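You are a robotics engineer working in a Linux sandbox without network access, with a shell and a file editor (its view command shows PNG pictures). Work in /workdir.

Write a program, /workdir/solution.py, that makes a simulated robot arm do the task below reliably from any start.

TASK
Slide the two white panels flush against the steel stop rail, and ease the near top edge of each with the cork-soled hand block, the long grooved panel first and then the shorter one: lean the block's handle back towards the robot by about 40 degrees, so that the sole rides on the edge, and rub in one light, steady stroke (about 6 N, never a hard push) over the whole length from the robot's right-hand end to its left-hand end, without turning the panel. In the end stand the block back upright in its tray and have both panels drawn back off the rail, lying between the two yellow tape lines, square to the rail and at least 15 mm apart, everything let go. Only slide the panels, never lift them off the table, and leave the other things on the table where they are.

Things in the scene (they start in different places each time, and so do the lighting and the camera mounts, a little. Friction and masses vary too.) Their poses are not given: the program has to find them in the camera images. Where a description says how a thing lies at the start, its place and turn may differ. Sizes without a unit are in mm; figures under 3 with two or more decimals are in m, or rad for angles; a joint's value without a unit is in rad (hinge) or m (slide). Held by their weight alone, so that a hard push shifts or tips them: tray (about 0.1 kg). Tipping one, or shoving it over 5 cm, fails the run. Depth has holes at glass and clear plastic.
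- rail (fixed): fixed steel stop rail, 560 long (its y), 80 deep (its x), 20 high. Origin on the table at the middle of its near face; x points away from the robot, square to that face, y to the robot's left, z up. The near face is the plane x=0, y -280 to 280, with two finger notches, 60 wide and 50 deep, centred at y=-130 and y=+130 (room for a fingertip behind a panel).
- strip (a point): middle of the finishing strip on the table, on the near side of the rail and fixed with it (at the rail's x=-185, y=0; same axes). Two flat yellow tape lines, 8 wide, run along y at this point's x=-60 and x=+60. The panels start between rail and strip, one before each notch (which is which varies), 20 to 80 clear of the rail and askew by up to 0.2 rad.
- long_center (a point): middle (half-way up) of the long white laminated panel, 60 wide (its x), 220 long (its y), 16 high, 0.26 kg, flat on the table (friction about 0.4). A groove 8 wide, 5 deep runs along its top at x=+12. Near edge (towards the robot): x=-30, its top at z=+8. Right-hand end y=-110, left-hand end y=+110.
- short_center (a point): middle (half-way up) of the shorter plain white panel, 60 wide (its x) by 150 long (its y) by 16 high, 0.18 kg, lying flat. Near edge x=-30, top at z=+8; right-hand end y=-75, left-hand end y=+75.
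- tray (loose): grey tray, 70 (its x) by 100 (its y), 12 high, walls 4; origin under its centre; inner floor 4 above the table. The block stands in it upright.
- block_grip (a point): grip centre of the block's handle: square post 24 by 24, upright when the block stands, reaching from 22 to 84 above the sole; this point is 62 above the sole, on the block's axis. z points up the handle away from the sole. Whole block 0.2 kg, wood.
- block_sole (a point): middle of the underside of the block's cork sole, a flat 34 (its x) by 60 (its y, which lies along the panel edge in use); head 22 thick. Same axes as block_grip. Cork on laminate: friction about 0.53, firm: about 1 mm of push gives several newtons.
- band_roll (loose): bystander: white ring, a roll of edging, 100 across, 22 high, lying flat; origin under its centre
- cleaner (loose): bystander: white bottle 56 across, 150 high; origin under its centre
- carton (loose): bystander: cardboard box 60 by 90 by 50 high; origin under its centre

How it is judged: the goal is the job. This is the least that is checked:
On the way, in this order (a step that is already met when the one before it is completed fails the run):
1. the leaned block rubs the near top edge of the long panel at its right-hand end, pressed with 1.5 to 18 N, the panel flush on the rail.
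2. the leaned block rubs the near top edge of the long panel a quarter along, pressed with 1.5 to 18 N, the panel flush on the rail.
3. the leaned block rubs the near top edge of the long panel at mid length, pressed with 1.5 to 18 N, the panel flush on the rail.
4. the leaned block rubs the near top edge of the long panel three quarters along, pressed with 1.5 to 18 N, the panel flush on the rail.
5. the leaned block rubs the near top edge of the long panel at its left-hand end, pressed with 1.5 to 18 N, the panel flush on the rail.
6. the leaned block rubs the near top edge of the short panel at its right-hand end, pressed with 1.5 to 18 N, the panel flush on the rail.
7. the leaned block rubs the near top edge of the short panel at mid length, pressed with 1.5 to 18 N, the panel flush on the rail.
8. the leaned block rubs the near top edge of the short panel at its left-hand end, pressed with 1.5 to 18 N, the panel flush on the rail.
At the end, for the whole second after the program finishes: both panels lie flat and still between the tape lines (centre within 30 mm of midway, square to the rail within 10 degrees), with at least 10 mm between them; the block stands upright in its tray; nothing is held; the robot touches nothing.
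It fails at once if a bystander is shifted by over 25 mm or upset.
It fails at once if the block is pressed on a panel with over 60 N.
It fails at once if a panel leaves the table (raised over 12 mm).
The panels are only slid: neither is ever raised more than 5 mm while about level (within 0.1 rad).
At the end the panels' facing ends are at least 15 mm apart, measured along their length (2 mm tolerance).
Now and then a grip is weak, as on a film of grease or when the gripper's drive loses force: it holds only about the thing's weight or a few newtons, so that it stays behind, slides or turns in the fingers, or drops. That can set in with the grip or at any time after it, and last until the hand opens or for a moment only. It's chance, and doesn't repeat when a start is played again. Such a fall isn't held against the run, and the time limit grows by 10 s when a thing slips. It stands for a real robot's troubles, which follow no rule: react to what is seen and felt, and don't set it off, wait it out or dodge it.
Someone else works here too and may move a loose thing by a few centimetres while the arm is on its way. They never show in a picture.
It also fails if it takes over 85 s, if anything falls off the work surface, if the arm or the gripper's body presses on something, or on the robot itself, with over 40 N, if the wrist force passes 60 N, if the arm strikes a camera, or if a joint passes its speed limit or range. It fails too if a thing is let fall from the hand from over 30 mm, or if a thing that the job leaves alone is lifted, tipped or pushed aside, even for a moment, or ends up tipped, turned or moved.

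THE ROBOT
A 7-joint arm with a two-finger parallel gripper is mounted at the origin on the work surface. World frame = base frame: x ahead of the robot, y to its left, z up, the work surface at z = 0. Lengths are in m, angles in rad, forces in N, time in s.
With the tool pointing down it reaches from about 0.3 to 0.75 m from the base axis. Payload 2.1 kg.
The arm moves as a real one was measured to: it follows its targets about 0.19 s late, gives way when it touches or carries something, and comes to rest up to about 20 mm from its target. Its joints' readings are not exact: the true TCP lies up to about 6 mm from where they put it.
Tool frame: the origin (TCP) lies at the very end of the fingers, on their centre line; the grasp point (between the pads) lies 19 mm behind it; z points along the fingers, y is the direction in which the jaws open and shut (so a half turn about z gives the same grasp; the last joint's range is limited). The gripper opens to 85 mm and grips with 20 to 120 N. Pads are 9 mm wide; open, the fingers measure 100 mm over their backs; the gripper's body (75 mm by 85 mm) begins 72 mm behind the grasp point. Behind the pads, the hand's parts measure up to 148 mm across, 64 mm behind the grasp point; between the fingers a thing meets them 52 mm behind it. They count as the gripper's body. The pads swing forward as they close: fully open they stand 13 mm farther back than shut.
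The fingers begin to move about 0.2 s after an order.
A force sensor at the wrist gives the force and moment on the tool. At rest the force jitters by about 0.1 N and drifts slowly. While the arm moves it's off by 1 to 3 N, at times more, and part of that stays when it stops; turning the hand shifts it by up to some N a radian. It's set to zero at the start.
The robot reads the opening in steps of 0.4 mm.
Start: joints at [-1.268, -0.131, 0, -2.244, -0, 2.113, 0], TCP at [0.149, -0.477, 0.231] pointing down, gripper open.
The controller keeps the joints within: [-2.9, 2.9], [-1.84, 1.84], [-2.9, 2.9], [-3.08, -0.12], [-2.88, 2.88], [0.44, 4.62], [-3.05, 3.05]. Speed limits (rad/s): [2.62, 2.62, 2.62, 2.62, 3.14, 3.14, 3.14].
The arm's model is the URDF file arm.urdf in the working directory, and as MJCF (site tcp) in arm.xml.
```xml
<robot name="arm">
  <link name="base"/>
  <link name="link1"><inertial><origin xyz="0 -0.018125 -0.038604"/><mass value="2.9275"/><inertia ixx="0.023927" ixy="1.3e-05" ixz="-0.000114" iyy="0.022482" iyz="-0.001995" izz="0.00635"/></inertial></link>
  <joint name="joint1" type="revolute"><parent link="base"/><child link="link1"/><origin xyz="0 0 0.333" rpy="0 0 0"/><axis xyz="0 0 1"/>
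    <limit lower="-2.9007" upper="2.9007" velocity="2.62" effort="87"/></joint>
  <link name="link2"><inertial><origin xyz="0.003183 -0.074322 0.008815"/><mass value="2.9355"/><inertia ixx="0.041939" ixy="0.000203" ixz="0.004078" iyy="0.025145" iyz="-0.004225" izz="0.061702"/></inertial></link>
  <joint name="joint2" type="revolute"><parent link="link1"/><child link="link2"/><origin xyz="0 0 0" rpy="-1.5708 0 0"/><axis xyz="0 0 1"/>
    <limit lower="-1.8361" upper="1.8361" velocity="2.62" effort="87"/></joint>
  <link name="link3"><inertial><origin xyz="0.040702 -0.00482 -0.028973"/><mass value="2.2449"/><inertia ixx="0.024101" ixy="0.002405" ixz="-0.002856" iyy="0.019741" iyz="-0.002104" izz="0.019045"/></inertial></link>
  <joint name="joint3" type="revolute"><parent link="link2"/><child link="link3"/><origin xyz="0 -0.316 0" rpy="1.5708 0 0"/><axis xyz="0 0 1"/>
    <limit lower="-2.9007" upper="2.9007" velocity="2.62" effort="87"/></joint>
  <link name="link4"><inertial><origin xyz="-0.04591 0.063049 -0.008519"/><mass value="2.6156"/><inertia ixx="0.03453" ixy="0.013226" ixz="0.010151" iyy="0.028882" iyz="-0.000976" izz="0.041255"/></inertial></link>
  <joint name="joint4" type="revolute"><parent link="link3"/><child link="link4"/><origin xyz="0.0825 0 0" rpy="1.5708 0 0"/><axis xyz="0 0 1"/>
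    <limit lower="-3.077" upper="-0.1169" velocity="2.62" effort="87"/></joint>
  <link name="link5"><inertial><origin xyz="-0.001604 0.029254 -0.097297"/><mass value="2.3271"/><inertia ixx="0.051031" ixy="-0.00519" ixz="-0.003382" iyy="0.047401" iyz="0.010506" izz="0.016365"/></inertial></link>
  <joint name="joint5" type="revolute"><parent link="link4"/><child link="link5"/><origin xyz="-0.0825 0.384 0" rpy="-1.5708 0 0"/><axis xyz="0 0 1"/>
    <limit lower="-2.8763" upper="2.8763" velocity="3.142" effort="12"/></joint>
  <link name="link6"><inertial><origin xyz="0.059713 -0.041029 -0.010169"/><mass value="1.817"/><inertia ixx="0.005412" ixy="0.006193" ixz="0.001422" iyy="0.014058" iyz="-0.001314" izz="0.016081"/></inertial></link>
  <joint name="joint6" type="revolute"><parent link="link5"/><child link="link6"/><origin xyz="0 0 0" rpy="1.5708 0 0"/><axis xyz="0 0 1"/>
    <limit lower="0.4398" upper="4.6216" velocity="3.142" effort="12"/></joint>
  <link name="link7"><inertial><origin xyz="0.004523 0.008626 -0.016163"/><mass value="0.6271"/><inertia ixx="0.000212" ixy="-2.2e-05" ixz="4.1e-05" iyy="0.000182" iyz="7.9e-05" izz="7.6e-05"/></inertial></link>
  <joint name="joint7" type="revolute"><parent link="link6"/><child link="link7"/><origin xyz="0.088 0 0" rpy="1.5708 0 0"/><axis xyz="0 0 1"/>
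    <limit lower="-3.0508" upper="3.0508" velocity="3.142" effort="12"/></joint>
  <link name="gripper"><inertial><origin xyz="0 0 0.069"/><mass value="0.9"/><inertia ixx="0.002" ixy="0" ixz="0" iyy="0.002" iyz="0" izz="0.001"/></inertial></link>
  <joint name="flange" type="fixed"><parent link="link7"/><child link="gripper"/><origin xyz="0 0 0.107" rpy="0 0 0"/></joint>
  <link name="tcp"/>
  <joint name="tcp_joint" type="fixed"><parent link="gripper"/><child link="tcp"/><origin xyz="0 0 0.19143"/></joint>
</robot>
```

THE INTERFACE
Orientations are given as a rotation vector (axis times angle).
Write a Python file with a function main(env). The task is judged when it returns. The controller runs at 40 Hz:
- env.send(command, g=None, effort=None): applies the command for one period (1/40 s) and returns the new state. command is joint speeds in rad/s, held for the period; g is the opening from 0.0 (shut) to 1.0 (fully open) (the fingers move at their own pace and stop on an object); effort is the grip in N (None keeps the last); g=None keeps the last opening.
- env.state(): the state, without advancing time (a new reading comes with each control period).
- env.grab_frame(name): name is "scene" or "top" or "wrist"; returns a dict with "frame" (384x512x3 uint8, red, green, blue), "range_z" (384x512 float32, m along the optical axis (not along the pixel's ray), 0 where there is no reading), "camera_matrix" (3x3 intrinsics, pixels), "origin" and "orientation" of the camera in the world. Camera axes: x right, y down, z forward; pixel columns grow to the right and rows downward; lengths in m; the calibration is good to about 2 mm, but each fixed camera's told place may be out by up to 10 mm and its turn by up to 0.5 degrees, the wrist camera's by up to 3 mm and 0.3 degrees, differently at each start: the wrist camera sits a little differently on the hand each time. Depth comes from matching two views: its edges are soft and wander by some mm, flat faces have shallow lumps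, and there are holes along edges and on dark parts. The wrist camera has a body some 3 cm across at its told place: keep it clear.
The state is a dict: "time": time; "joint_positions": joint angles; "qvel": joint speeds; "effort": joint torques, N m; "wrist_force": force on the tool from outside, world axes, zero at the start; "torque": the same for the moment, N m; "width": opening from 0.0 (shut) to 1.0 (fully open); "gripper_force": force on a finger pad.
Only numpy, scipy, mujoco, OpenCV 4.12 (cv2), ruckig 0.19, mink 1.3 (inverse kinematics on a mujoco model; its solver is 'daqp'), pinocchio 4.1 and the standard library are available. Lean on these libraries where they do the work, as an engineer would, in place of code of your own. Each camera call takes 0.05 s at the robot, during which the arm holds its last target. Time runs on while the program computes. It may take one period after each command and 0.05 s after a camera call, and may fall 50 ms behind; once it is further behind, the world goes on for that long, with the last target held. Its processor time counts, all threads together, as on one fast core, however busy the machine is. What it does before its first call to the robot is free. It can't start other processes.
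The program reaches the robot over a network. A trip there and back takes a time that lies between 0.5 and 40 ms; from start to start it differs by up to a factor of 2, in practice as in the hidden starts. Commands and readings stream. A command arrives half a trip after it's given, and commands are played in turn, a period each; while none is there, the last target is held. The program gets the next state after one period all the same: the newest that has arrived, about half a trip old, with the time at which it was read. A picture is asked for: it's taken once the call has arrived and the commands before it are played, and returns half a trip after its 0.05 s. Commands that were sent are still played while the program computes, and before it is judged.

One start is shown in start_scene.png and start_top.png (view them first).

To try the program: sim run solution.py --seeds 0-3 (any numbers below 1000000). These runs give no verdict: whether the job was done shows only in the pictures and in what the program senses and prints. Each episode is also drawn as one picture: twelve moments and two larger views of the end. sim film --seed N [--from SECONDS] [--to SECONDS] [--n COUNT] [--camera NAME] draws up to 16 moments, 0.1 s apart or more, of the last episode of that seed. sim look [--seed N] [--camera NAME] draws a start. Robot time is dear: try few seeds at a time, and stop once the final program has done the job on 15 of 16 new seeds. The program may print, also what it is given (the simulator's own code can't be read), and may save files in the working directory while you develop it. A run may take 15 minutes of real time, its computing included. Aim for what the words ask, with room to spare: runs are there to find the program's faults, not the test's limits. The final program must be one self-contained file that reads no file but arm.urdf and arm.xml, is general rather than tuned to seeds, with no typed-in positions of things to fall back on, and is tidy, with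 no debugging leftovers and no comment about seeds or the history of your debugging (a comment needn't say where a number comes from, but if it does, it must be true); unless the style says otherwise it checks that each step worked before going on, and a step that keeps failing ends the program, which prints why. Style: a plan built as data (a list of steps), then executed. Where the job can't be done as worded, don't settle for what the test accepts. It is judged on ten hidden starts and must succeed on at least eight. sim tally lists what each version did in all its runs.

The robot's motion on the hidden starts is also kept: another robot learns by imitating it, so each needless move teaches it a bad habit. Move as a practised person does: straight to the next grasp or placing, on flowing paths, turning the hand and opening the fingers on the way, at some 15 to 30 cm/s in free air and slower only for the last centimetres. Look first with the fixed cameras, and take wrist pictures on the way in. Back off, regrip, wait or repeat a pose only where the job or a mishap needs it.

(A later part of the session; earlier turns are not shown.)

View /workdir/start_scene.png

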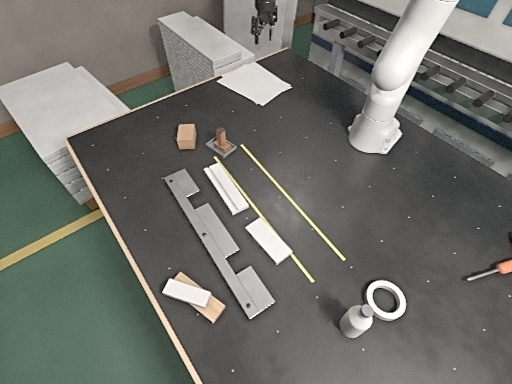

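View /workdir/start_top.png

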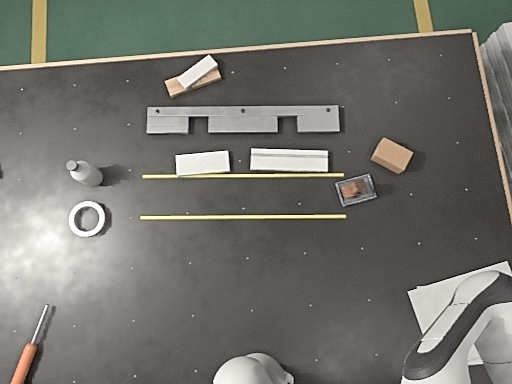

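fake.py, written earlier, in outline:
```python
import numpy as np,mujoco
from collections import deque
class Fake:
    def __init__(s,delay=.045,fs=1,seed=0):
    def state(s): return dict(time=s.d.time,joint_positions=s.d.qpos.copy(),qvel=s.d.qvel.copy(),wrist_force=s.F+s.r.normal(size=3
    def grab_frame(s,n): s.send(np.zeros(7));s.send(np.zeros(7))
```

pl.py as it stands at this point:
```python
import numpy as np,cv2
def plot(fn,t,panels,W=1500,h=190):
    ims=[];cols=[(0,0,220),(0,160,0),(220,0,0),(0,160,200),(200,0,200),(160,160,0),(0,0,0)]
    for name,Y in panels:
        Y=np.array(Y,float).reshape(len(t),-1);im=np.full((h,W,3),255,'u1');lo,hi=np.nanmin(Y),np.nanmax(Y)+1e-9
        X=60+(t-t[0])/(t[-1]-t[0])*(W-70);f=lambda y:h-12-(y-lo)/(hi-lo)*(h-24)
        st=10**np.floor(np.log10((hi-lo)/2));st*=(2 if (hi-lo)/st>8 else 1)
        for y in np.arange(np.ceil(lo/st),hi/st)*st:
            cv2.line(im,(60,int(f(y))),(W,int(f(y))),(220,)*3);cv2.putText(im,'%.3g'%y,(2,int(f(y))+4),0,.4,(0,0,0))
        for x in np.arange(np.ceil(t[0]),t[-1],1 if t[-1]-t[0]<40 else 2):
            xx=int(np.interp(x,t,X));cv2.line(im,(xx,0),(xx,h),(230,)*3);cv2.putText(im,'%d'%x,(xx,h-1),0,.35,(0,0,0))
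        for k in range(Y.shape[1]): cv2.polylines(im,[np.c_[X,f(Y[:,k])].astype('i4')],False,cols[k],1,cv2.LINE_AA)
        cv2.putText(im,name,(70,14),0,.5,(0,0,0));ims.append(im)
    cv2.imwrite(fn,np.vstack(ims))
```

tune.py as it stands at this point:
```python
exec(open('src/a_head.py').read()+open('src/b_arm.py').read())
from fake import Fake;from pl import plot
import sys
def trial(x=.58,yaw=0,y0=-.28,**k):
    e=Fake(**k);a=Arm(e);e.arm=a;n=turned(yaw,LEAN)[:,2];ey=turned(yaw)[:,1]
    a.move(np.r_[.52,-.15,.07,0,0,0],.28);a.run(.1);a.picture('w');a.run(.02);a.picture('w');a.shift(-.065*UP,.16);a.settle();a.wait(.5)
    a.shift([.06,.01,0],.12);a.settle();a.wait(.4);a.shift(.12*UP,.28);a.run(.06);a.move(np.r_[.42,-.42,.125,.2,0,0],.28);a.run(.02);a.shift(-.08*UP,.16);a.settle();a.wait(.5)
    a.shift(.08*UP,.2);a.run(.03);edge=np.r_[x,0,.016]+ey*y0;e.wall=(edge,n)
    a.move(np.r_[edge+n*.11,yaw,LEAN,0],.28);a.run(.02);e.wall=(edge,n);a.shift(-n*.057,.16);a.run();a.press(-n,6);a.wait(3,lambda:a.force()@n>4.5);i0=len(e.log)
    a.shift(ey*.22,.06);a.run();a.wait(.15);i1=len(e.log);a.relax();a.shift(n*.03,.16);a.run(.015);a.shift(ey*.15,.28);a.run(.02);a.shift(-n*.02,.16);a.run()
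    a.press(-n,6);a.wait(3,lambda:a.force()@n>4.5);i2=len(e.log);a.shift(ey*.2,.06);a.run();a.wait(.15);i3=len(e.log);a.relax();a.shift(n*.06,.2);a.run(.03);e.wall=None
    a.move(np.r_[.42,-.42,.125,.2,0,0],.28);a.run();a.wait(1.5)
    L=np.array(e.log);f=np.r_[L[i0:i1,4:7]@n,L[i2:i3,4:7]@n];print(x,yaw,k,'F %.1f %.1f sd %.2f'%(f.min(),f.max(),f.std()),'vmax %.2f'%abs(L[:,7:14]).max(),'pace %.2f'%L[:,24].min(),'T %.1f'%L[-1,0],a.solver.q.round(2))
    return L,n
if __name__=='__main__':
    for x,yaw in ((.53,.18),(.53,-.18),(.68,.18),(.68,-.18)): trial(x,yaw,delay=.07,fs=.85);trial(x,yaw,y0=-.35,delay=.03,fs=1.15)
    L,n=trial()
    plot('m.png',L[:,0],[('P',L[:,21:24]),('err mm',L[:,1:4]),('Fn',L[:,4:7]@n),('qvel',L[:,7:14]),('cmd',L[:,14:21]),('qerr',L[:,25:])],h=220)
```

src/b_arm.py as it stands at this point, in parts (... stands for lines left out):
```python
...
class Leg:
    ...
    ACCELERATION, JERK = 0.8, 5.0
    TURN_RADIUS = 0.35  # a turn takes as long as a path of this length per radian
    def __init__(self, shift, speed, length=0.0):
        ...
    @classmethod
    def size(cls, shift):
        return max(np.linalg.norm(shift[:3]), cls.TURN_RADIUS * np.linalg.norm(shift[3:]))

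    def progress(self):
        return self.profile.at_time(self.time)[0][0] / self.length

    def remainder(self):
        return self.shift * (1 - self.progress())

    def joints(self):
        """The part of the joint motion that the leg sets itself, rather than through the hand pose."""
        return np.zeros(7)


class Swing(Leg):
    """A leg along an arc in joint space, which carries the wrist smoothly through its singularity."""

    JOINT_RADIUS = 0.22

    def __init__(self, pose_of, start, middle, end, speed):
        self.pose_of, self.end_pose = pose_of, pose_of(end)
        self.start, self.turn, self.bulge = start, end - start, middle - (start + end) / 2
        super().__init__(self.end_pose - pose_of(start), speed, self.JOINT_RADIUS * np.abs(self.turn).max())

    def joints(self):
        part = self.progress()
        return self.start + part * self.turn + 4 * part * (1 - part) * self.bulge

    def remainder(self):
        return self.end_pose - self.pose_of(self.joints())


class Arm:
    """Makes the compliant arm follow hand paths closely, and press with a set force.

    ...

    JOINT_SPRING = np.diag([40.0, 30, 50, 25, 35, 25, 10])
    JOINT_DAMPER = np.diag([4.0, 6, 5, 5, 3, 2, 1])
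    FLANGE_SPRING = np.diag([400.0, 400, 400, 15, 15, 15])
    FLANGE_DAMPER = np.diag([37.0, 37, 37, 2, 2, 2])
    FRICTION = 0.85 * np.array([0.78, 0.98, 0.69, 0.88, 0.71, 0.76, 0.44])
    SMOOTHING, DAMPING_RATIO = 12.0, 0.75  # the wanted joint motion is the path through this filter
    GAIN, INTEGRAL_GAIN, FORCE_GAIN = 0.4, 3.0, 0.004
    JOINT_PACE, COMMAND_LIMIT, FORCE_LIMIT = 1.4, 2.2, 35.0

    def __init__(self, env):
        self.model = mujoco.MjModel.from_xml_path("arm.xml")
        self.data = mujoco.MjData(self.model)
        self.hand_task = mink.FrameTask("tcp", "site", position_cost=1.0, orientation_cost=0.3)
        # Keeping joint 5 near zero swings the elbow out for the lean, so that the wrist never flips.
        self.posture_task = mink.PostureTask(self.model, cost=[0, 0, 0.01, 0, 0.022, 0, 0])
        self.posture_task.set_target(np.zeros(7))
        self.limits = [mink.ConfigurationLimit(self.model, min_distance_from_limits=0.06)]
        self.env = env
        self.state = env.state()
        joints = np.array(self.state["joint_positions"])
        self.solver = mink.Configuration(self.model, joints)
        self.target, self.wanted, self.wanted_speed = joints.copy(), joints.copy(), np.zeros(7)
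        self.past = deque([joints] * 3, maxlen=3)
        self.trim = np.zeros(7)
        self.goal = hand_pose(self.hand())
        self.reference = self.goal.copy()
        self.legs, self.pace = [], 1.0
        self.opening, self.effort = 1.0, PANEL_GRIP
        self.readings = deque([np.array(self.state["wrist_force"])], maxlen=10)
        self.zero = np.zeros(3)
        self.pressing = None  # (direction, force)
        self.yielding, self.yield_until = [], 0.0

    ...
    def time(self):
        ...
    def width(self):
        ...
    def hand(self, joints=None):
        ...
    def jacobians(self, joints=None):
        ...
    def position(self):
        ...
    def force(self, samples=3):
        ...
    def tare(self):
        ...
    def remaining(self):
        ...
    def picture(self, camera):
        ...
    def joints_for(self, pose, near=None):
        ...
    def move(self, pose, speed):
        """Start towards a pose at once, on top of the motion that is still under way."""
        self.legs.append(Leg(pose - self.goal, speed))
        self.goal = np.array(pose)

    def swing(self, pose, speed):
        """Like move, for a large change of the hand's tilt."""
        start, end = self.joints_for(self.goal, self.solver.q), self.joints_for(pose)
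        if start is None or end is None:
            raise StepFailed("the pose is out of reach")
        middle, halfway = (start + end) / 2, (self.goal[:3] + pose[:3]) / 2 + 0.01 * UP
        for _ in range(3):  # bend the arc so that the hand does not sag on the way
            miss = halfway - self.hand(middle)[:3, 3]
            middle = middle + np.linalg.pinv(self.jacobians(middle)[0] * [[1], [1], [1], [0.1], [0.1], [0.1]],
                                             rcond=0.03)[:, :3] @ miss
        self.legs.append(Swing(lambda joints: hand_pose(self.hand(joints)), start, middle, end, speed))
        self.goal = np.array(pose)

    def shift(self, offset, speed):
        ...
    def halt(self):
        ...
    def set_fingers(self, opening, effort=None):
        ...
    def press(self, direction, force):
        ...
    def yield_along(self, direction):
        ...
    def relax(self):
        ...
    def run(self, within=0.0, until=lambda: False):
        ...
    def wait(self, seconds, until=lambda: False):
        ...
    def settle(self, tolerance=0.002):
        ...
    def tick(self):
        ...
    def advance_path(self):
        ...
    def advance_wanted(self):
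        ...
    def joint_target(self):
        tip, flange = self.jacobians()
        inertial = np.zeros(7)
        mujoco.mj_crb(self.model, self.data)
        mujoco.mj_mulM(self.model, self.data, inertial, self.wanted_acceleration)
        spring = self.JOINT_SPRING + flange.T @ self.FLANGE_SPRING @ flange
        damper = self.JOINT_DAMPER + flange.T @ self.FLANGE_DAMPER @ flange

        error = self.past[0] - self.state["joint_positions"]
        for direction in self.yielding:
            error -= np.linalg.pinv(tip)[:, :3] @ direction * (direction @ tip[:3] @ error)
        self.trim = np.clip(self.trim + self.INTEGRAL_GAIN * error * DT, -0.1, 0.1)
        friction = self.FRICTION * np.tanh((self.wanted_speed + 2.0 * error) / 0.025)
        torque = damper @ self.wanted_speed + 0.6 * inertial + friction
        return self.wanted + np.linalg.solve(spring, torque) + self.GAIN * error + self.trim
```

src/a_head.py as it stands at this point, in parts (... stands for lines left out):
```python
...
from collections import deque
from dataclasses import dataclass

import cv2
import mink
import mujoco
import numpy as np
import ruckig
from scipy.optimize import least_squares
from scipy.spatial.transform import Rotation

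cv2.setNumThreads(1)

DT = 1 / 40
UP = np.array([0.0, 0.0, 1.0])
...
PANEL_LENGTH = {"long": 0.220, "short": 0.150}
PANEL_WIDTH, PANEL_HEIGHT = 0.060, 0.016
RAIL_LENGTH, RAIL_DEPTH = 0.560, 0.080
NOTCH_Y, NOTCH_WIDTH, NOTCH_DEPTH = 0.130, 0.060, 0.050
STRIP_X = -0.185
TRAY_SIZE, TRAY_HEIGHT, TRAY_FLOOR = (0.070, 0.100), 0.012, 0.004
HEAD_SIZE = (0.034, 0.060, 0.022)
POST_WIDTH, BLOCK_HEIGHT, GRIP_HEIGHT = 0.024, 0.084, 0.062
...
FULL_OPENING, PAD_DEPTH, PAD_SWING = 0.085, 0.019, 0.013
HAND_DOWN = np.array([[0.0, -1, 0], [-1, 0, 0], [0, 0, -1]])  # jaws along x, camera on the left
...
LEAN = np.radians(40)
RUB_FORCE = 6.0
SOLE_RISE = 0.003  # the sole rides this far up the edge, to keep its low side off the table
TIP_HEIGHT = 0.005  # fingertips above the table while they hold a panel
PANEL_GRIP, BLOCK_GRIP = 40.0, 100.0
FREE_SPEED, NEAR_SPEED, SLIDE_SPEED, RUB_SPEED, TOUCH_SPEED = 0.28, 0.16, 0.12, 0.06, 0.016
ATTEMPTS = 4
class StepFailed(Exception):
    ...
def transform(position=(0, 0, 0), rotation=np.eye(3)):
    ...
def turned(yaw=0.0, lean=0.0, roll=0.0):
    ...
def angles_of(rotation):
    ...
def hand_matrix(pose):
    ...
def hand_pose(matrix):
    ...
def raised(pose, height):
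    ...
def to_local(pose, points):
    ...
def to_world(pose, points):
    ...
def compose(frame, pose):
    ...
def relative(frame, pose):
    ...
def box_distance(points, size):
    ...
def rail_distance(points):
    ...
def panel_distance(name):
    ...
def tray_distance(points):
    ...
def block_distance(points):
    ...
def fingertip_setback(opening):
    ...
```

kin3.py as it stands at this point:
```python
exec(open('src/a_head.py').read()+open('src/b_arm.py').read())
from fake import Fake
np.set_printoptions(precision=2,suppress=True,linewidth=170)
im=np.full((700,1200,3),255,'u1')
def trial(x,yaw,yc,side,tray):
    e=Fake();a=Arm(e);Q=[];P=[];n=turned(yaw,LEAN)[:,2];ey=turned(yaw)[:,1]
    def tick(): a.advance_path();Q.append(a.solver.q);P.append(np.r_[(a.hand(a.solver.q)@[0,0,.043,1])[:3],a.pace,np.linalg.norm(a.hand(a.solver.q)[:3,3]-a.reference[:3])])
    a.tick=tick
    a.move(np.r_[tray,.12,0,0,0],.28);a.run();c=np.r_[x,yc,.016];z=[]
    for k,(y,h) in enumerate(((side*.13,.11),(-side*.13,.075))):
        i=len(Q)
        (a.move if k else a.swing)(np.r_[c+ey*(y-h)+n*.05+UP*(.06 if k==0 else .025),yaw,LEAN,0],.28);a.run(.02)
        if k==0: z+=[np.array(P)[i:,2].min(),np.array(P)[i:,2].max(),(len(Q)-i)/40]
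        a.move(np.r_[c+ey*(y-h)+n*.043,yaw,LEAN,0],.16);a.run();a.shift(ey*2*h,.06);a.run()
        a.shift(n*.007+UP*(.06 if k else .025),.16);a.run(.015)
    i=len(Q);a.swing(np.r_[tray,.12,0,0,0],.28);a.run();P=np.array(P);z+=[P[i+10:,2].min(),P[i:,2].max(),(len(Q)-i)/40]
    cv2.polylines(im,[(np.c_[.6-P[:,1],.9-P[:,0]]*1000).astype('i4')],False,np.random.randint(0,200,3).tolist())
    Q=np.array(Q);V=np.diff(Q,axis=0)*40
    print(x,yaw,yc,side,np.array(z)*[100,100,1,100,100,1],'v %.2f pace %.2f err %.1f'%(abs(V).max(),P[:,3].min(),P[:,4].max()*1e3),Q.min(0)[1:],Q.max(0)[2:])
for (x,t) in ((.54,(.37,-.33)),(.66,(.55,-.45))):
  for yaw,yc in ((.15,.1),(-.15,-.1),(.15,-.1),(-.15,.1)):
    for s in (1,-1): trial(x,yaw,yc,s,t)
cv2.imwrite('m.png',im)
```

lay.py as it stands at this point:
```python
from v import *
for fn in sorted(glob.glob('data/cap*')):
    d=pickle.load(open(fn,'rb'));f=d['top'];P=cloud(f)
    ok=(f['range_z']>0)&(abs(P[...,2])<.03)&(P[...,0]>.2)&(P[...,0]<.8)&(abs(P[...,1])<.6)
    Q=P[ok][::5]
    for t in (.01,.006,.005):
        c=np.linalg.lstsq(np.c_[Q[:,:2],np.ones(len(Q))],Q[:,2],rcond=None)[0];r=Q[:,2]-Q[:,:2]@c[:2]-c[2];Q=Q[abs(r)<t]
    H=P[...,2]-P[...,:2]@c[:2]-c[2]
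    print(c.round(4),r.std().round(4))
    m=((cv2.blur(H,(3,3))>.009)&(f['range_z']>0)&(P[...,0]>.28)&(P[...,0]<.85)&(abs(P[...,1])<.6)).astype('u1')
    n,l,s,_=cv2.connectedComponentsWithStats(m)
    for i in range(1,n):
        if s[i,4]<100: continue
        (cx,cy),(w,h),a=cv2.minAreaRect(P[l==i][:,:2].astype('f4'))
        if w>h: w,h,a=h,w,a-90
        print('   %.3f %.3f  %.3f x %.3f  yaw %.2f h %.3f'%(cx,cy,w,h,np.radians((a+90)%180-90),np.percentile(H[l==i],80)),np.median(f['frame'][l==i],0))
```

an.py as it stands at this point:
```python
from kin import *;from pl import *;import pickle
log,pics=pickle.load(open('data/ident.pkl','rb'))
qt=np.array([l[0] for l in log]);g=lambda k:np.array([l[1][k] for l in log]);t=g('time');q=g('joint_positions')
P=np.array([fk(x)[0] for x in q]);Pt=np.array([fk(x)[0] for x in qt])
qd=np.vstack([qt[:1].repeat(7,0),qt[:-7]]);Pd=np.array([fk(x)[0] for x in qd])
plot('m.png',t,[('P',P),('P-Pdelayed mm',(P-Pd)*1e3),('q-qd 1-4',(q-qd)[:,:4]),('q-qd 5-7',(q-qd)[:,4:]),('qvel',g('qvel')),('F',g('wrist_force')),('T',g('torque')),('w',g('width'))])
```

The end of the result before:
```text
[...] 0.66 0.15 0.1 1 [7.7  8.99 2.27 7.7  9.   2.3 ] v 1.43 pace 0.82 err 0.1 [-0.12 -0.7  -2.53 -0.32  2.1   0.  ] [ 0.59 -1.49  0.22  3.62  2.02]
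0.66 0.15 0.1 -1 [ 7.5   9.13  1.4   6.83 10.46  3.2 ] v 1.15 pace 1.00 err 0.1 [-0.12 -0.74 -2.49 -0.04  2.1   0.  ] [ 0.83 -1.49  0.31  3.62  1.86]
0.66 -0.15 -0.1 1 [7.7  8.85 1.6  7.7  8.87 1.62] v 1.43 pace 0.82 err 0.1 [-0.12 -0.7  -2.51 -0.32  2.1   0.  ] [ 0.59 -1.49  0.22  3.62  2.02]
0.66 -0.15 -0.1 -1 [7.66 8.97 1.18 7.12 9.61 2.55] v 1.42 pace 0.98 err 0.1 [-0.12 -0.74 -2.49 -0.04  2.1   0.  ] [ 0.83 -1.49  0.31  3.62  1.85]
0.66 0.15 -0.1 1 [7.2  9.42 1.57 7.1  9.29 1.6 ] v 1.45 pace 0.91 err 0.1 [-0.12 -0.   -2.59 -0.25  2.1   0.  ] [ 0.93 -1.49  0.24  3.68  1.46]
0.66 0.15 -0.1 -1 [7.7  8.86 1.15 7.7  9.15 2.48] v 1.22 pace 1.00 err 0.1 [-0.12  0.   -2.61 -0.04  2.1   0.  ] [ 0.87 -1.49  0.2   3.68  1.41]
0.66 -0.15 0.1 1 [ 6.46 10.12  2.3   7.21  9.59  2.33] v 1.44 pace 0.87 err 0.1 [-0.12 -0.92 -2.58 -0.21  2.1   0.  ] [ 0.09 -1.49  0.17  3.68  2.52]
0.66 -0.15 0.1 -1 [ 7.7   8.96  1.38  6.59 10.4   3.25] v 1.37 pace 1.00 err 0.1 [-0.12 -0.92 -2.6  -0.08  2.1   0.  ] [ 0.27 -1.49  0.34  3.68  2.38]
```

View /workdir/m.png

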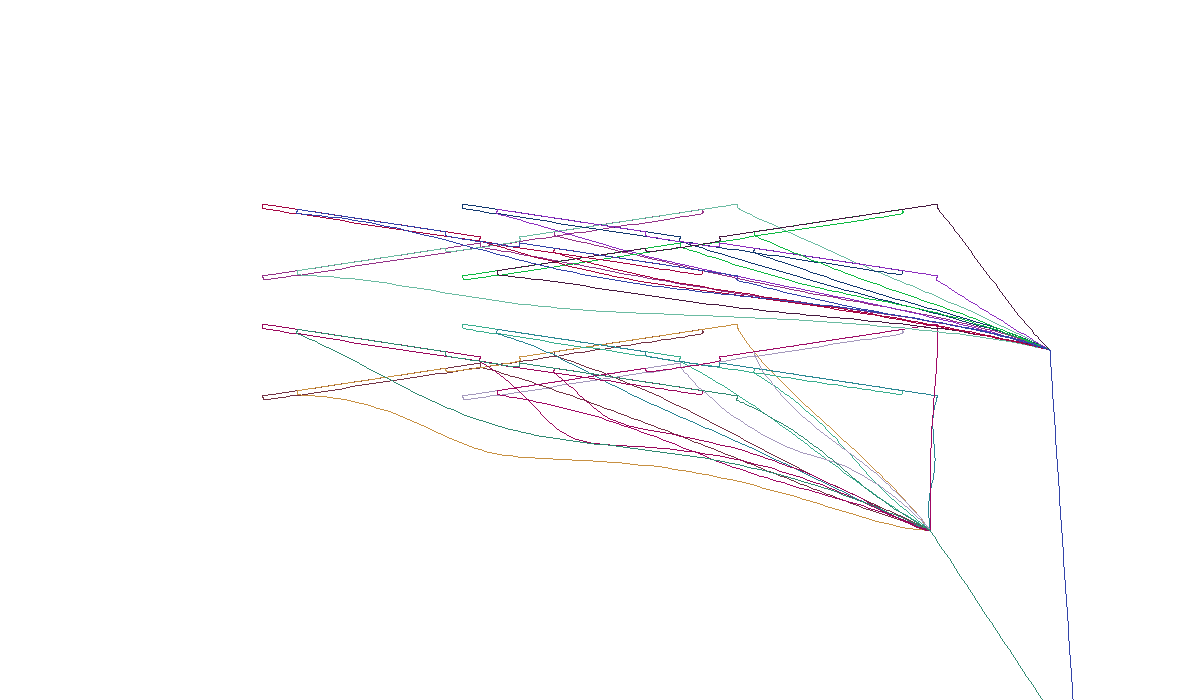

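```bash
cd /workdir; python - <<'E'
s=open('src/b_arm.py').read()
a=s.index("class Swing");b=s.index("    def remainder(self):\n        return self.end_pose")
s=s[:a]+'''class Swing(Leg):
    """A leg along a curve in joint space, which carries the wrist smoothly through its singularity."""

    JOINT_RADIUS = 0.22

    def __init__(self, pose_of, knots, speed):
        self.pose_of, self.end_pose = pose_of, pose_of(knots[-1])
        self.curve = CubicSpline(np.linspace(0, 1, len(knots)), knots)
        turn = np.abs(knots[-1] - knots[0]).max()
        super().__init__(self.end_pose - pose_of(knots[0]), speed, self.JOINT_RADIUS * turn)

    def joints(self):
        return self.curve(self.progress())

'''+s[b:]
a=s.index("        middle, halfway =");b=s.index("        self.goal = np.array(pose)\n\n    def shift")
s=s[:a]+'''        knots = np.linspace(start, end, 7)
        for joints, point in zip(knots[1:-1], np.linspace(self.goal[:3], pose[:3], 7)[1:-1]):
            for _ in range(4):  # keep the TCP on the straight line, and let the tilt come as it will
                joints += np.linalg.pinv(self.jacobians(joints)[0][:3]) @ (point - self.hand(joints)[:3, 3])
        self.legs.append(Swing(lambda joints: hand_pose(self.hand(joints)), knots, speed))
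'''+s[b:]
open('src/b_arm.py','w').write(s)
s=open('src/a_head.py').read().replace("from scipy.optimize","from scipy.interpolate import CubicSpline\nfrom scipy.optimize");open('src/a_head.py','w').write(s)
s=open('kin3.py').read().replace("a.pace,np.linalg.norm(a.hand(a.solver.q)[:3,3]-a.reference[:3])]","a.pace,np.linalg.norm(a.hand(a.solver.q)[:3,3]-a.reference[:3]),a.reference[4:]]").replace("Q.min(0)[1:],Q.max(0)[2:]","Q.min(0)[1:],Q.max(0)[2:],P[:,5:].min(0),P[:,5:].max(0)");open('kin3.py','w').write(s)
E
python kin3.py
cat > tune.py <<'E'
exec(open('src/a_head.py').read()+open('src/b_arm.py').read().replace("self.past = deque([joints] * 3, maxlen=3)","self.past = deque([joints] * 4, maxlen=4)").replace('error = self.past[0] - self.state["joint_positions"]','error = self.MIX*self.past[0]+(1-self.MIX)*self.past[1] - self.state["joint_positions"];ve=(self.past[1]-self.past[0])/DT*.5+(self.past[2]-self.past[1])/DT*.5-self.state["qvel"]').replace("0.6 * inertial","self.IN*inertial+self.KD*damper@ve").replace("2.0 * error","self.LAM*error"))
from fake import Fake;from pl import plot
import sys
Arm.MIX=0;Arm.IN=.6;Arm.KD=0;Arm.LAM=2
def trial(x=.58,yaw=0,y0=-.28,**k):
    e=Fake(**k);a=Arm(e);e.arm=a;n=turned(yaw,LEAN)[:,2];ey=turned(yaw)[:,1];E=[]
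    def st(): 
        a.run()
        for i in range(24):
            a.tick()
            if i>8:E.append(a.position()-a.goal[:3])
    a.move(np.r_[.52,-.15,.07,0,0,0],.28);a.run(.1);a.picture('w');a.run(.02);a.picture('w');a.shift(-.065*UP,.16);st()
    a.shift([.06,.01,0],.12);st();a.shift(.12*UP,.28);a.run(.06);a.move(np.r_[.42,-.42,.125,.2,0,0],.28);a.run(.02);a.shift(-.08*UP,.16);st()
    a.shift(.08*UP,.2);a.run(.03);edge=np.r_[x,0,.016]+ey*y0
    a.swing(np.r_[edge+n*.055+UP*.05,yaw,LEAN,0],.28);a.run(.02);e.wall=(edge,n);a.shift(-UP*.05,.16);a.run();ic=len(e.log);a.press(-n,6);a.wait(3,lambda:a.force()@n>4.5);i0=len(e.log)
    a.shift(ey*.22,.06);a.run();a.wait(.15);i1=len(e.log);a.relax();a.shift(n*.01+UP*.025,.16);a.run(.015);a.shift(ey*.15,.28);a.run(.02);a.shift(-UP*.025,.16);a.run()
    a.press(-n,6);a.wait(3,lambda:a.force()@n>4.5);i2=len(e.log);a.shift(ey*.2,.06);a.run();a.wait(.15);i3=len(e.log);a.relax();a.shift(UP*.06,.2);a.run(.03);e.wall=None
    a.swing(np.r_[.42,-.42,.125,.2,0,0],.28);st()
    L=np.array(e.log);f=np.r_[L[i0:i1,4:7]@n,L[i2:i3,4:7]@n]
    return L,n,[f.min(),f.max(),f.std(),np.sqrt((L[100:ic,1:4]**2).sum(1).mean()),np.linalg.norm(E,axis=1).mean()*1e3,np.diff(L[:,14:21],axis=0).std()*10,np.r_[L[i0+20:i1,2],L[i2+20:i3,2]].std()]
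def ev(P):
    for k,v in P.items(): setattr(Arm,k,v)
    return P,np.mean([trial(.55,.1,delay=.07,fs=.9)[2],trial(.66,-.1,delay=.04,fs=1.1)[2]],0).round(2)
if __name__=='__main__':
    from multiprocessing import Pool
    b=dict(GAIN=.3,INTEGRAL_GAIN=3,MIX=0,IN=1.,KD=.4,LAM=2,FORCE_GAIN=.004)
    with Pool(4) as p:
        for r in p.map(ev,[b]+[{**b,k:v} for k,vs in dict(GAIN=(0,.6),INTEGRAL_GAIN=(2,4.5),MIX=(.5,),IN=(.7,),KD=(0,.2,.7),LAM=(0,5),FORCE_GAIN=(.0025,.006)).items() for v in vs]):print(*r)
E
OMP_NUM_THREADS=1 OPENBLAS_NUM_THREADS=1 python tune.py
```

```text
0.54 0.15 0.1 1 [7.58 8.08 1.88 7.59 8.1  1.95] v 1.44 pace 0.74 err 0.2 [-0.24 -0.91 -2.93 -0.8   2.11  0.  ] [ 0.18 -2.24  0.51  3.84  1.97] [-0.   -0.19] [0.7  0.01]
0.54 0.15 0.1 -1 [7.49 8.81 1.38 7.61 8.66 2.83] v 1.49 pace 0.78 err 0.2 [-0.35 -0.94 -2.88 -0.13  2.11  0.  ] [ 1.3  -2.24  0.89  3.86  1.58] [ 0.   -0.35] [0.7  0.44]
0.54 -0.15 -0.1 1 [7.61 8.08 1.27 7.62 8.1  1.5 ] v 1.43 pace 0.73 err 0.2 [-0.15 -0.78 -2.89 -0.88  2.11  0.  ] [ 0.43 -2.24  0.55  3.84  1.82] [ 0.   -0.25] [0.7  0.01]
0.54 -0.15 -0.1 -1 [7.53 8.51 1.3  7.63 8.14 2.2 ] v 1.44 pace 0.84 err 0.3 [-0.2  -0.58 -2.86 -0.09  2.11  0.  ] [ 1.27 -2.24  0.95  3.86  1.53] [ 0.   -0.27] [0.7  0.21]
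0.54 0.15 -0.1 1 [ 6.66 10.85  1.7   7.18 10.02  1.77] v 1.66 pace 0.49 err 0.2 [-0.33  0.   -2.95 -0.68  2.11  0.  ] [ 1.47 -2.24  0.37  3.92  1.49] [-0.   -0.53] [0.77 0.01]
0.54 0.15 -0.1 -1 [7.51 8.21 1.2  7.58 8.11 2.1 ] v 1.31 pace 1.00 err 0.1 [-0.29  0.   -3.01 -0.04  2.11  0.  ] [ 1.17 -2.24  0.29  3.93  1.52] [ 0.   -0.19] [0.7  0.01]
0.54 -0.15 0.1 1 [ 6.73 11.48  2.65  7.63  8.58  2.38] v 1.56 pace 0.68 err 0.5 [-0.4  -1.48 -2.96 -0.31  2.11  0.  ] [ 0.15 -2.24  0.55  3.93  2.63] [-0.   -0.01] [0.75 0.5 ]
0.54 -0.15 0.1 -1 [7.63 8.11 1.27 6.98 9.79 2.9 ] v 1.44 pace 0.93 err 0.1 [-0.16 -1.28 -2.94 -0.38  2.11  0.  ] [ 0.19 -2.24  0.79  3.9   2.33] [-0.01 -0.24] [0.7  0.26]
0.66 0.15 0.1 1 [7.51 8.1  2.25 7.52 8.11 2.3 ] v 1.43 pace 0.82 err 0.1 [-0.12 -0.7  -2.52 -0.32  2.1   0.  ] [ 0.59 -1.49  0.22  3.62  2.02] [-0.01 -0.1 ] [0.7  0.01]
0.66 0.15 0.1 -1 [7.58 8.09 1.43 7.44 8.15 3.2 ] v 1.22 pace 1.00 err 0.1 [-0.12 -0.74 -2.49 -0.04  2.1   0.  ] [ 0.83 -1.49  0.31  3.62  1.86] [-0.06 -0.06] [0.7  0.05]
0.66 -0.15 -0.1 1 [7.55 8.09 1.6  7.57 8.1  1.62] v 1.43 pace 0.82 err 0.1 [-0.12 -0.7  -2.51 -0.32  2.1   0.  ] [ 0.59 -1.49  0.22  3.62  2.02] [ 0.  -0.1] [0.7  0.01]
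0.66 -0.15 -0.1 -1 [7.6  8.08 1.2  7.49 8.13 2.55] v 1.42 pace 0.96 err 0.1 [-0.12 -0.74 -2.49 -0.04  2.1   0.  ] [ 0.84 -1.49  0.31  3.62  1.85] [-0.01 -0.07] [0.7  0.01]
0.66 0.15 -0.1 1 [7.56 8.1  1.57 7.58 8.1  1.6 ] v 1.45 pace 0.91 err 0.1 [-0.12 -0.   -2.59 -0.25  2.1   0.  ] [ 0.93 -1.49  0.24  3.68  1.46] [ 0.   -0.09] [0.7  0.03]
0.66 0.15 -0.1 -1 [7.61 8.05 1.12 7.52 8.12 2.48] v 1.09 pace 1.00 err 0.1 [-0.12  0.   -2.61 -0.04  2.1   0.  ] [ 0.86 -1.49  0.2   3.68  1.41] [ 0.   -0.05] [0.7  0.03]
0.66 -0.15 0.1 1 [7.5  8.15 2.3  7.52 8.13 2.33] v 1.44 pace 0.87 err 0.1 [-0.12 -0.92 -2.58 -0.21  2.1   0.  ] [ 0.09 -1.49  0.17  3.68  2.52] [-0.04 -0.14] [0.7  0.01]
0.66 -0.15 0.1 -1 [7.56 8.09 1.4  7.41 8.18 3.25] v 1.41 pace 0.96 err 0.1 [-0.12 -0.92 -2.6  -0.08  2.1   0.  ] [ 0.27 -1.49  0.34  3.68  2.38] [-0.09 -0.13] [0.7  0.01]
{'GAIN': 0.3, 'INTEGRAL_GAIN': 3, 'MIX': 0, 'IN': 1.0, 'KD': 0.4, 'LAM': 2, 'FORCE_GAIN': 0.004} [3.9  7.57 0.6  3.92 1.75 0.88 2.03]
{'GAIN': 0, 'INTEGRAL_GAIN': 3, 'MIX': 0, 'IN': 1.0, 'KD': 0.4, 'LAM': 2, 'FORCE_GAIN': 0.004} [3.82 7.4  0.59 4.25 1.94 0.89 2.47]
{'GAIN': 0.6, 'INTEGRAL_GAIN': 3, 'MIX': 0, 'IN': 1.0, 'KD': 0.4, 'LAM': 2, 'FORCE_GAIN': 0.004} [3.79 7.3  0.59 3.77 1.61 0.88 1.75]
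{'GAIN': 0.3, 'INTEGRAL_GAIN': 2, 'MIX': 0, 'IN': 1.0, 'KD': 0.4, 'LAM': 2, 'FORCE_GAIN': 0.004} [3.76 7.3  0.59 3.69 2.05 0.87 2.43]
{'GAIN': 0.3, 'INTEGRAL_GAIN': 4.5, 'MIX': 0, 'IN': 1.0, 'KD': 0.4, 'LAM': 2, 'FORCE_GAIN': 0.004} [3.81 7.29 0.64 4.17 1.57 0.88 1.69]
{'GAIN': 0.3, 'INTEGRAL_GAIN': 3, 'MIX': 0.5, 'IN': 1.0, 'KD': 0.4, 'LAM': 2, 'FORCE_GAIN': 0.004} [3.83 7.37 0.55 2.65 1.7  0.88 1.95]
{'GAIN': 0.3, 'INTEGRAL_GAIN': 3, 'MIX': 0, 'IN': 0.7, 'KD': 0.4, 'LAM': 2, 'FORCE_GAIN': 0.004} [3.58 7.32 0.68 4.65 1.88 0.9  2.07]
{'GAIN': 0.3, 'INTEGRAL_GAIN': 3, 'MIX': 0, 'IN': 1.0, 'KD': 0, 'LAM': 2, 'FORCE_GAIN': 0.004} [3.65 7.46 0.65 4.17 1.81 0.88 2.21]
{'GAIN': 0.3, 'INTEGRAL_GAIN': 3, 'MIX': 0, 'IN': 1.0, 'KD': 0.2, 'LAM': 2, 'FORCE_GAIN': 0.004} [3.77 7.64 0.63 4.04 1.81 0.87 2.08]
{'GAIN': 0.3, 'INTEGRAL_GAIN': 3, 'MIX': 0, 'IN': 1.0, 'KD': 0.7, 'LAM': 2, 'FORCE_GAIN': 0.004} [3.9  7.05 0.5  3.79 1.71 0.89 2.03]
{'GAIN': 0.3, 'INTEGRAL_GAIN': 3, 'MIX': 0, 'IN': 1.0, 'KD': 0.4, 'LAM': 0, 'FORCE_GAIN': 0.004} [3.75 7.63 0.61 4.01 2.01 0.87 2.19]
{'GAIN': 0.3, 'INTEGRAL_GAIN': 3, 'MIX': 0, 'IN': 1.0, 'KD': 0.4, 'LAM': 5, 'FORCE_GAIN': 0.004} [3.78 7.04 0.54 3.83 1.51 0.92 1.89]
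{'GAIN': 0.3, 'INTEGRAL_GAIN': 3, 'MIX': 0, 'IN': 1.0, 'KD': 0.4, 'LAM': 2, 'FORCE_GAIN': 0.0025} [3.61 7.44 0.64 3.92 1.75 0.87 1.84]
{'GAIN': 0.3, 'INTEGRAL_GAIN': 3, 'MIX': 0, 'IN': 1.0, 'KD': 0.4, 'LAM': 2, 'FORCE_GAIN': 0.006} [3.3  8.22 0.9  3.92 1.75 0.93 2.24]
```

```bash
cd /workdir; python - <<'E'
s=open('src/b_arm.py').read()
s=s.replace("    GAIN, INTEGRAL_GAIN, FORCE_GAIN = 0.4, 3.0, 0.004","    GAIN, INTEGRAL_GAIN, SPEED_GAIN, FORCE_GAIN = 0.6, 3.0, 0.5, 0.0035")
s=s.replace("self.past = deque([joints] * 3, maxlen=3)","self.past = deque([joints] * 4, maxlen=4)  # readings are about three periods behind the commands")
s=s.replace('''        friction = self.FRICTION * np.tanh((self.wanted_speed + 2.0 * error) / 0.025)
        torque = damper @ self.wanted_speed + 0.6 * inertial + friction
''','''        speed_error = (self.past[1] - self.past[0]) / DT - self.state["qvel"]
        friction = self.FRICTION * np.tanh((self.wanted_speed + 4.0 * error) / 0.025)
        torque = damper @ (self.wanted_speed + self.SPEED_GAIN * speed_error) + inertial + friction
''')
open('src/b_arm.py','w').write(s)
E
cat > src/c_see.py <<'E'
# -------------------------------------------------------------------------------------- vision

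class View:
    """One picture, with the table plane fitted to it and every pixel's height above that plane."""

    UNSEEN = 1.0  # the height given to pixels without a reading

    def __init__(self, frame):
        self.colour = frame["frame"]
        self.depth = cv2.medianBlur(frame["range_z"], 3)
        self.origin = np.array(frame["origin"])
        rotation = Rotation.from_rotvec(frame["orientation"]).as_matrix()
        self.pose = transform(self.origin, rotation)
        self.rays = rotation @ np.linalg.inv(frame["camera_matrix"])
        rows, columns = self.depth.shape

        points = self.points(*np.mgrid[4:rows:8, 4:columns:8].reshape(2, -1))
        points = points[np.abs(points[:, 2]) < 0.03]
        if len(points) < 100:
            raise StepFailed("the table is not in the picture")
        terms = np.c_[points[:, :2], np.ones(len(points))]
        self.plane = np.array([0, 0, np.percentile(points[:, 2], 35)])
        for band in (0.009, 0.006, 0.004, 0.003):
            on_table = np.abs(points[:, 2] - terms @ self.plane) < band
            self.plane = np.linalg.lstsq(terms[on_table], points[on_table, 2], rcond=None)[0]

        climb = (np.r_[-self.plane[:2], 1] @ self.rays).astype(np.float32)
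        u, v = np.arange(columns, dtype=np.float32), np.arange(rows, dtype=np.float32)[:, None]
        self.height = float(self.origin[2] - self.table_z(self.origin)) \
            + self.depth * (climb[0] * u + climb[1] * v + climb[2])
        self.height[self.depth == 0] = self.UNSEEN

    def table_z(self, point):
        return self.plane @ [point[0], point[1], 1]

    def table_tilt(self):
        return Rotation.from_rotvec([self.plane[1], -self.plane[0], 0]).as_matrix()

    def points(self, rows, columns):
        return self.origin + np.c_[columns, rows, np.ones(len(rows))] @ self.rays.T * self.depth[rows, columns, None]

    def wood(self, lowest=0.008):
        """Mask of raised, brown pixels."""
        hsv = cv2.cvtColor(self.colour, cv2.COLOR_RGB2HSV)
        return (cv2.inRange(hsv, (3, 55, 35), (17, 255, 255)) > 0) & (self.height > lowest) & (self.depth > 0)


class PlanView:
    """A view resampled from above, at the height of the things sought, on a grid about a centre."""

    def __init__(self, view, centre, size, cell, top, threshold):
        self.centre, self.cell, self.corner = centre, cell, -np.divide(size, 2)
        self.eye, self.top, self.threshold = view.origin, top, threshold
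        corner, step_x, step_y = [np.r_[p, view.table_z(p) + top] - view.origin
                                  for p in self.world(np.array([[0, 0], [1, 0], [0, 1]]))]
        to_pixel = np.linalg.solve(view.rays, np.c_[step_y - corner, step_x - corner, corner])
        self.height = cv2.warpPerspective(view.height, to_pixel, (round(size[1] / cell), round(size[0] / cell)),
                                          flags=cv2.INTER_LINEAR | cv2.WARP_INVERSE_MAP, borderValue=View.UNSEEN)
        hidden = (self.height > top + 0.014) | (self.height < -0.015)
        self.seen = cv2.dilate(hidden.astype(np.uint8), np.ones((3, 3), np.uint8)) == 0

    def world(self, cells):
        return to_world(self.centre, self.corner + cells * self.cell)

    def search(self, distance, size, turns, others=lambda points: np.ones(points.shape[:-1])):
        """Best match of a raised shape on a clear table: (pose, share of the full score)."""
        evidence = np.where(self.height > self.threshold, 1, -1) * self.seen
        cells = np.moveaxis(np.indices(evidence.shape), 0, -1)
        evidence = (evidence * (others(self.world(cells)) > 0.003)).astype(np.float32)
        reach = np.abs(turns).max()
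        half = np.ceil((np.add(size, np.sin(reach) * np.flip(size)) / 2 + 0.012) / self.cell).astype(int)
        grid = np.moveaxis(np.mgrid[-half[0]:half[0] + 1, -half[1]:half[1] + 1], 0, -1) * self.cell
        middle = -self.corner / self.cell - half
        found = []
        for turn in turns:
            outside = distance(to_local(np.array([0, 0, turn]), grid))
            template = ((outside < 0) * 2.0 - (outside < 0.012)).astype(np.float32)
            score = cv2.matchTemplate(evidence, template, cv2.TM_CCORR) / np.abs(template).sum()
            # Among equal matches, as when an end is hidden, the one nearest the centre wins.
            score -= 0.05 * self.cell * np.hypot(*(np.indices(score.shape) - middle[:, None, None]))
            best = np.unravel_index(score.argmax(), score.shape)
            found.append((np.r_[self.world(best + half), self.centre[2] + turn], score[best]))
        return max(found, key=lambda match: match[1])

    def outline(self):
        """Where the height crosses the threshold: on the line of sight, at top level and at that height."""
        excess, crossings = self.height - self.threshold, []
        for step in ((1, 0), (0, 1)):
            here = np.s_[:excess.shape[0] - step[0], :excess.shape[1] - step[1]]
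            there = np.s_[step[0]:, step[1]:]
            cross = (excess[here] * excess[there] < 0) & self.seen[here] & self.seen[there]
            part = excess[here][cross] / (excess[here][cross] - excess[there][cross])
            crossings.append(np.argwhere(cross) + part[:, None] * step)
        upper = self.world(np.vstack(crossings))
        upper = upper[::len(upper) // 500 + 1]
        return np.stack([upper, upper + (upper - self.eye[:2]) * (self.top - self.threshold) / self.eye[2]])


def fit_outline(outline, shapes, poses):
    """Refine the poses of flat shapes on an outline: (poses, number of points on each shape)."""
    start = np.ravel(poses)

    def distances(values, points):
        return np.array([shape(to_local(pose, points)).min(axis=0)
                         for shape, pose in zip(shapes, values.reshape(-1, 3))])

    values = start
    for gate in (0.02, 0.005):
        near = outline[:, np.abs(distances(values, outline).min(axis=0)) < gate]
        values = least_squares(
            lambda x: np.r_[distances(x, near).min(axis=0), (x - start) * np.tile([0.2, 0.2, 0.05], len(shapes))],
            values, loss="soft_l1", f_scale=0.001, max_nfev=8, ftol=1e-3,
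            x_scale=np.tile([0.01, 0.01, 0.1], len(shapes))).x
    return values.reshape(-1, 3), (np.abs(distances(values, outline)) < 0.003).sum(axis=1)


def wood_points(view, centre, radius, count=300):
    """Points on brown things round a place, without the smeared ones at jumps in depth."""
    jump = cv2.morphologyEx(view.depth, cv2.MORPH_GRADIENT, np.ones((3, 3), np.uint8))
    points = view.points(*np.nonzero(view.wood() & (jump < 0.008)))
    points = points[np.linalg.norm(points - centre, axis=1) < radius]
    return points[::len(points) // count + 1]


def fit_block(points, guess, free=range(6), steps=12):
    """Refine the block's pose on surface points: (pose, share of the points that lie on it).

    `free` lists what may change, of the block's own three shifts and three turns.
    """
    free, pivot = list(free), 0.04 * UP
    local = (points - guess[:3, 3]) @ guess[:3, :3] - pivot

    def change(values):
        full = np.zeros(6)
        full[free] = values
        return full[:3], cv2.Rodrigues(full[3:] / 0.04)[0]

    def misfit(values):
        shift, rotation = change(values)
        return np.r_[block_distance((local - shift) @ rotation + pivot), 0.1 * values]

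    result = least_squares(misfit, np.zeros(len(free)), loss="soft_l1", f_scale=0.001,
                           x_scale=0.01, max_nfev=steps, ftol=1e-3)
    shift, rotation = change(result.x)
    share = np.mean(np.abs(result.fun[:len(points)]) < 0.002)
    return guess @ transform(pivot + shift - rotation @ pivot, rotation), share


def find_rail_and_panels(view):
    """Search the table in front of the robot: (rail pose, panel poses by name)."""
    plan = PlanView(view, np.array([0.6, 0, 0]), (0.7, 1.1), 0.004, 0.018, 0.009)
    middle = np.array([RAIL_DEPTH / 2, 0, 0])
    rail, score = plan.search(lambda p: rail_distance(p + middle[:2]), (RAIL_DEPTH, RAIL_LENGTH),
                              np.linspace(-0.35, 0.35, 15))
    if score < 0.6:
        raise StepFailed("the rail is not to be seen")
    rail = compose(rail, -middle)
    plan = PlanView(view, compose(rail, [-0.08, 0, 0]), (0.38, 0.8), 0.004, 0.018, 0.009)
    shapes, poses = [rail_distance], [rail]
    for name, length in PANEL_LENGTH.items():
        pose, score = plan.search(
            panel_distance(name), (PANEL_WIDTH, length), np.linspace(-0.4, 0.4, 9),
            lambda p: np.min([shape(to_local(at, p)) for shape, at in zip(shapes, poses)], axis=0))
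        if score < 0.5:
            raise StepFailed(f"the {name} panel is not to be seen")
        shapes.append(panel_distance(name))
        poses.append(pose)
    poses, _ = fit_outline(plan.outline(), shapes, poses)
    return poses[0], dict(zip(PANEL_LENGTH, poses[1:]))


def find_handle(view):
    """Place of the standing block's handle: the one small brown thing of its height. None if unseen."""
    mask = view.wood(lowest=0.062) & (view.height < 0.11)
    count, labels = cv2.connectedComponents(mask.astype(np.uint8))
    tops = []
    for label in range(1, count):
        points = view.points(*np.nonzero(labels == label))
        centre = np.median(points, axis=0)
        if len(points) > 10 and np.ptp(points[:, :2], axis=0).max() < 0.06 and 0.25 < np.hypot(*centre[:2]) < 0.85:
            tops.append((len(points), centre[:2]))
    return max(tops, key=lambda top: top[0])[1] if tops else None


E
cat > tsee.py <<'E'
exec(''.join(open('src/'+f).read() for f in ('a_head.py','c_see.py')))
import pickle,glob,time
np.set_printoptions(precision=4,suppress=True,linewidth=170)
for fn in sorted(glob.glob('data/cap*')):
    d=pickle.load(open(fn,'rb'))
    for c in ('top','scene'):
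        t=time.time();v=View(d[c]);t1=time.time();r,p=find_rail_and_panels(v);t2=time.time();print(c,r,[relative(r,x) for x in p.values()],find_handle(v),'%.3f %.3f %.3f'%(t1-t,t2-t1,time.time()-t2))
    if abs(d['top']['origin'][0]-.27366)<1e-4: rail,pan=r,p;h=find_handle(v)
log,pics=pickle.load(open('data/ident.pkl','rb'))
for f,s in pics:
    t=time.time();v=View(f);pl=PlanView(v,compose(rail,[-.07,0,0]),(.36,.66),.002,.017,.0085);o=pl.outline()
    P,n=fit_outline(o,[rail_distance,panel_distance('long'),panel_distance('short')],[rail,pan['long'],pan['short']])
    print(v.plane,P[0],relative(P[0],P[1]),relative(P[0],P[2]),n,time.time()-t)
v=View(pics[0][0]);h=find_handle(v);print(h)
pts=wood_points(v,np.r_[h,.045],.06)
for yaw in (-.6,0,.6,1.5):
    t=time.time();T,sh=fit_block(pts,transform(np.r_[h,v.table_z(h)+.004],v.table_tilt()@turned(yaw)),(0,1,2,5));print(T[:3,3],v.table_z(h),angles_of(T[:3,:3]),sh,time.time()-t)
pl=PlanView(v,np.r_[h,0],(.2,.22),.002,.009,.0028);r=pl.search(tray_distance,TRAY_SIZE,np.linspace(-.7,.7,11));print(r,fit_outline(pl.outline(),[tray_distance],[r[0]]))
E
OMP_NUM_THREADS=1 OPENBLAS_NUM_THREADS=1 python tsee.py
```

```text
top [0.6616 0.0203 0.0249] [array([-0.0853, -0.1412, -0.1049]), array([-0.1043,  0.1253,  0.0173])] [ 0.5087 -0.4468] 0.004 0.102 0.002
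scene [0.6636 0.0303 0.0284] [array([-0.0817, -0.1418, -0.1464]), array([-0.1047,  0.127 , -0.0209])] None 0.002 0.088 0.002
top [0.7101 0.0449 0.103 ] [array([-0.0866, -0.1472, -0.0252]), array([-0.0965,  0.1307,  0.0517])] [ 0.4417 -0.4948] 0.002 0.082 0.002
scene [0.7223 0.0304 0.1123] [array([-0.09  , -0.1435, -0.0507]), array([-0.0971,  0.126 ,  0.0101])] [ 0.4592 -0.504 ] 0.002 0.099 0.002
top [ 0.6637  0.0719 -0.0981] [array([-0.0994, -0.1318, -0.177 ]), array([-0.085 ,  0.1348, -0.224 ])] [ 0.551  -0.4071] 0.002 0.098 0.001
scene [ 0.6521  0.0738 -0.0929] [array([-0.1003, -0.1265, -0.199 ]), array([-0.0874,  0.1358, -0.1267])] [ 0.5454 -0.4071] 0.001 0.092 0.002
top [ 0.6657 -0.0514 -0.1249] [array([-0.0884, -0.1127,  0.136 ]), array([-0.078 ,  0.1422, -0.168 ])] [ 0.3987 -0.3597] 0.002 0.097 0.001
scene [ 0.6556 -0.0534 -0.1166] [array([-0.0887, -0.1109,  0.1082]), array([-0.0791,  0.1433, -0.1969])] [ 0.3969 -0.3582] 0.001 0.095 0.001
top [ 0.6098 -0.0773 -0.1072] [array([-0.0782, -0.1292, -0.1337]), array([-0.0863,  0.122 ,  0.0042])] [ 0.4511 -0.4336] 0.002 0.079 0.002
scene [ 0.6116 -0.0788 -0.0994] [array([-0.0773, -0.1298, -0.1402]), array([-0.0856,  0.1266,  0.0052])] [ 0.4633 -0.4345] 0.001 0.087 0.001
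top [ 0.6565 -0.0436 -0.0579] [array([-0.1082,  0.1265, -0.1702]), array([-0.1101, -0.1153, -0.0751])] [ 0.3804 -0.3143] 0.002 0.075 0.001
scene [ 0.6629 -0.0455 -0.0456] [array([-0.1071,  0.127 , -0.1817]), array([-0.1085, -0.1192, -0.0438])] [ 0.3981 -0.318 ] 0.001 0.085 0.002
top [ 0.6213 -0.0297 -0.0239] [array([-0.0711,  0.135 , -0.0653]), array([-0.0853, -0.1415,  0.1509])] [ 0.5554 -0.3956] 0.002 0.084 0.002
scene [ 0.6331 -0.0299 -0.0205] [array([-0.0729,  0.1382, -0.0421]), array([-0.0862, -0.1395,  0.1034])] [ 0.5747 -0.3931] 0.001 0.091 0.002
top [ 0.6416  0.1075 -0.0588] [array([-0.0818, -0.1314,  0.1233]), array([-0.098 ,  0.1392, -0.0648])] [ 0.3678 -0.4416] 0.002 0.099 0.002
scene [ 0.6344  0.1112 -0.0696] [array([-0.0795, -0.1329,  0.1149]), array([-0.0973,  0.1422, -0.0956])] [ 0.3616 -0.4365] 0.002 0.094 0.001
[-0.0127  0.0005  0.0048] [ 0.6591 -0.0589 -0.1299] [-0.0898 -0.1176  0.0987] [-0.085   0.1472 -0.1836] [146 152   0] 0.034478187561035156
[-0.0121 -0.0018  0.0057] [ 0.6591 -0.061  -0.1246] [-0.0904 -0.1166  0.095 ] [-0.0815  0.1434 -0.188 ] [189 161   6] 0.03989219665527344
[-0.0108 -0.0057  0.0058] [ 0.6629 -0.0619 -0.1056] [-0.098  -0.1022  0.0972] [-0.0811  0.144  -0.2157] [145   0 108] 0.03213977813720703
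[-0.0116 -0.0025  0.0043] [ 0.6556 -0.0534 -0.1166] [-0.0867 -0.1227  0.0846] [-0.0746  0.1368 -0.2102] [  0  76 101] 0.02312469482421875
[-0.0024  0.0035  0.0019] [ 0.665  -0.0587 -0.1248] [-0.0932 -0.1158  0.1023] [-0.0902  0.1468 -0.1886] [135 114   0] 0.03456711769104004
[ 0.3942 -0.3682]
[ 0.3913 -0.3721  0.0091] -0.0004183514699527633 [-0.4737 -0.0115 -0.0053] 0.6563876651982379 0.00808095932006836
[ 0.3942 -0.3732  0.009 ] -0.0004183514699527633 [-0.0934 -0.0127 -0.0007] 0.6519823788546255 0.006287813186645508
[ 0.3914 -0.3736  0.009 ] -0.0004183514699527633 [ 0.1464 -0.0125  0.0024] 0.6696035242290749 0.007605075836181641
[ 0.3946 -0.3666  0.0091] -0.0004183514699527633 [ 1.4479 -0.0011  0.0127] 0.6343612334801763 0.003879070281982422
(array([ 0.3902, -0.3682,  0.28  ]), np.float32(0.6268364)) (array([[ 0.3911, -0.3675,  0.2082]]), array([203]))
```

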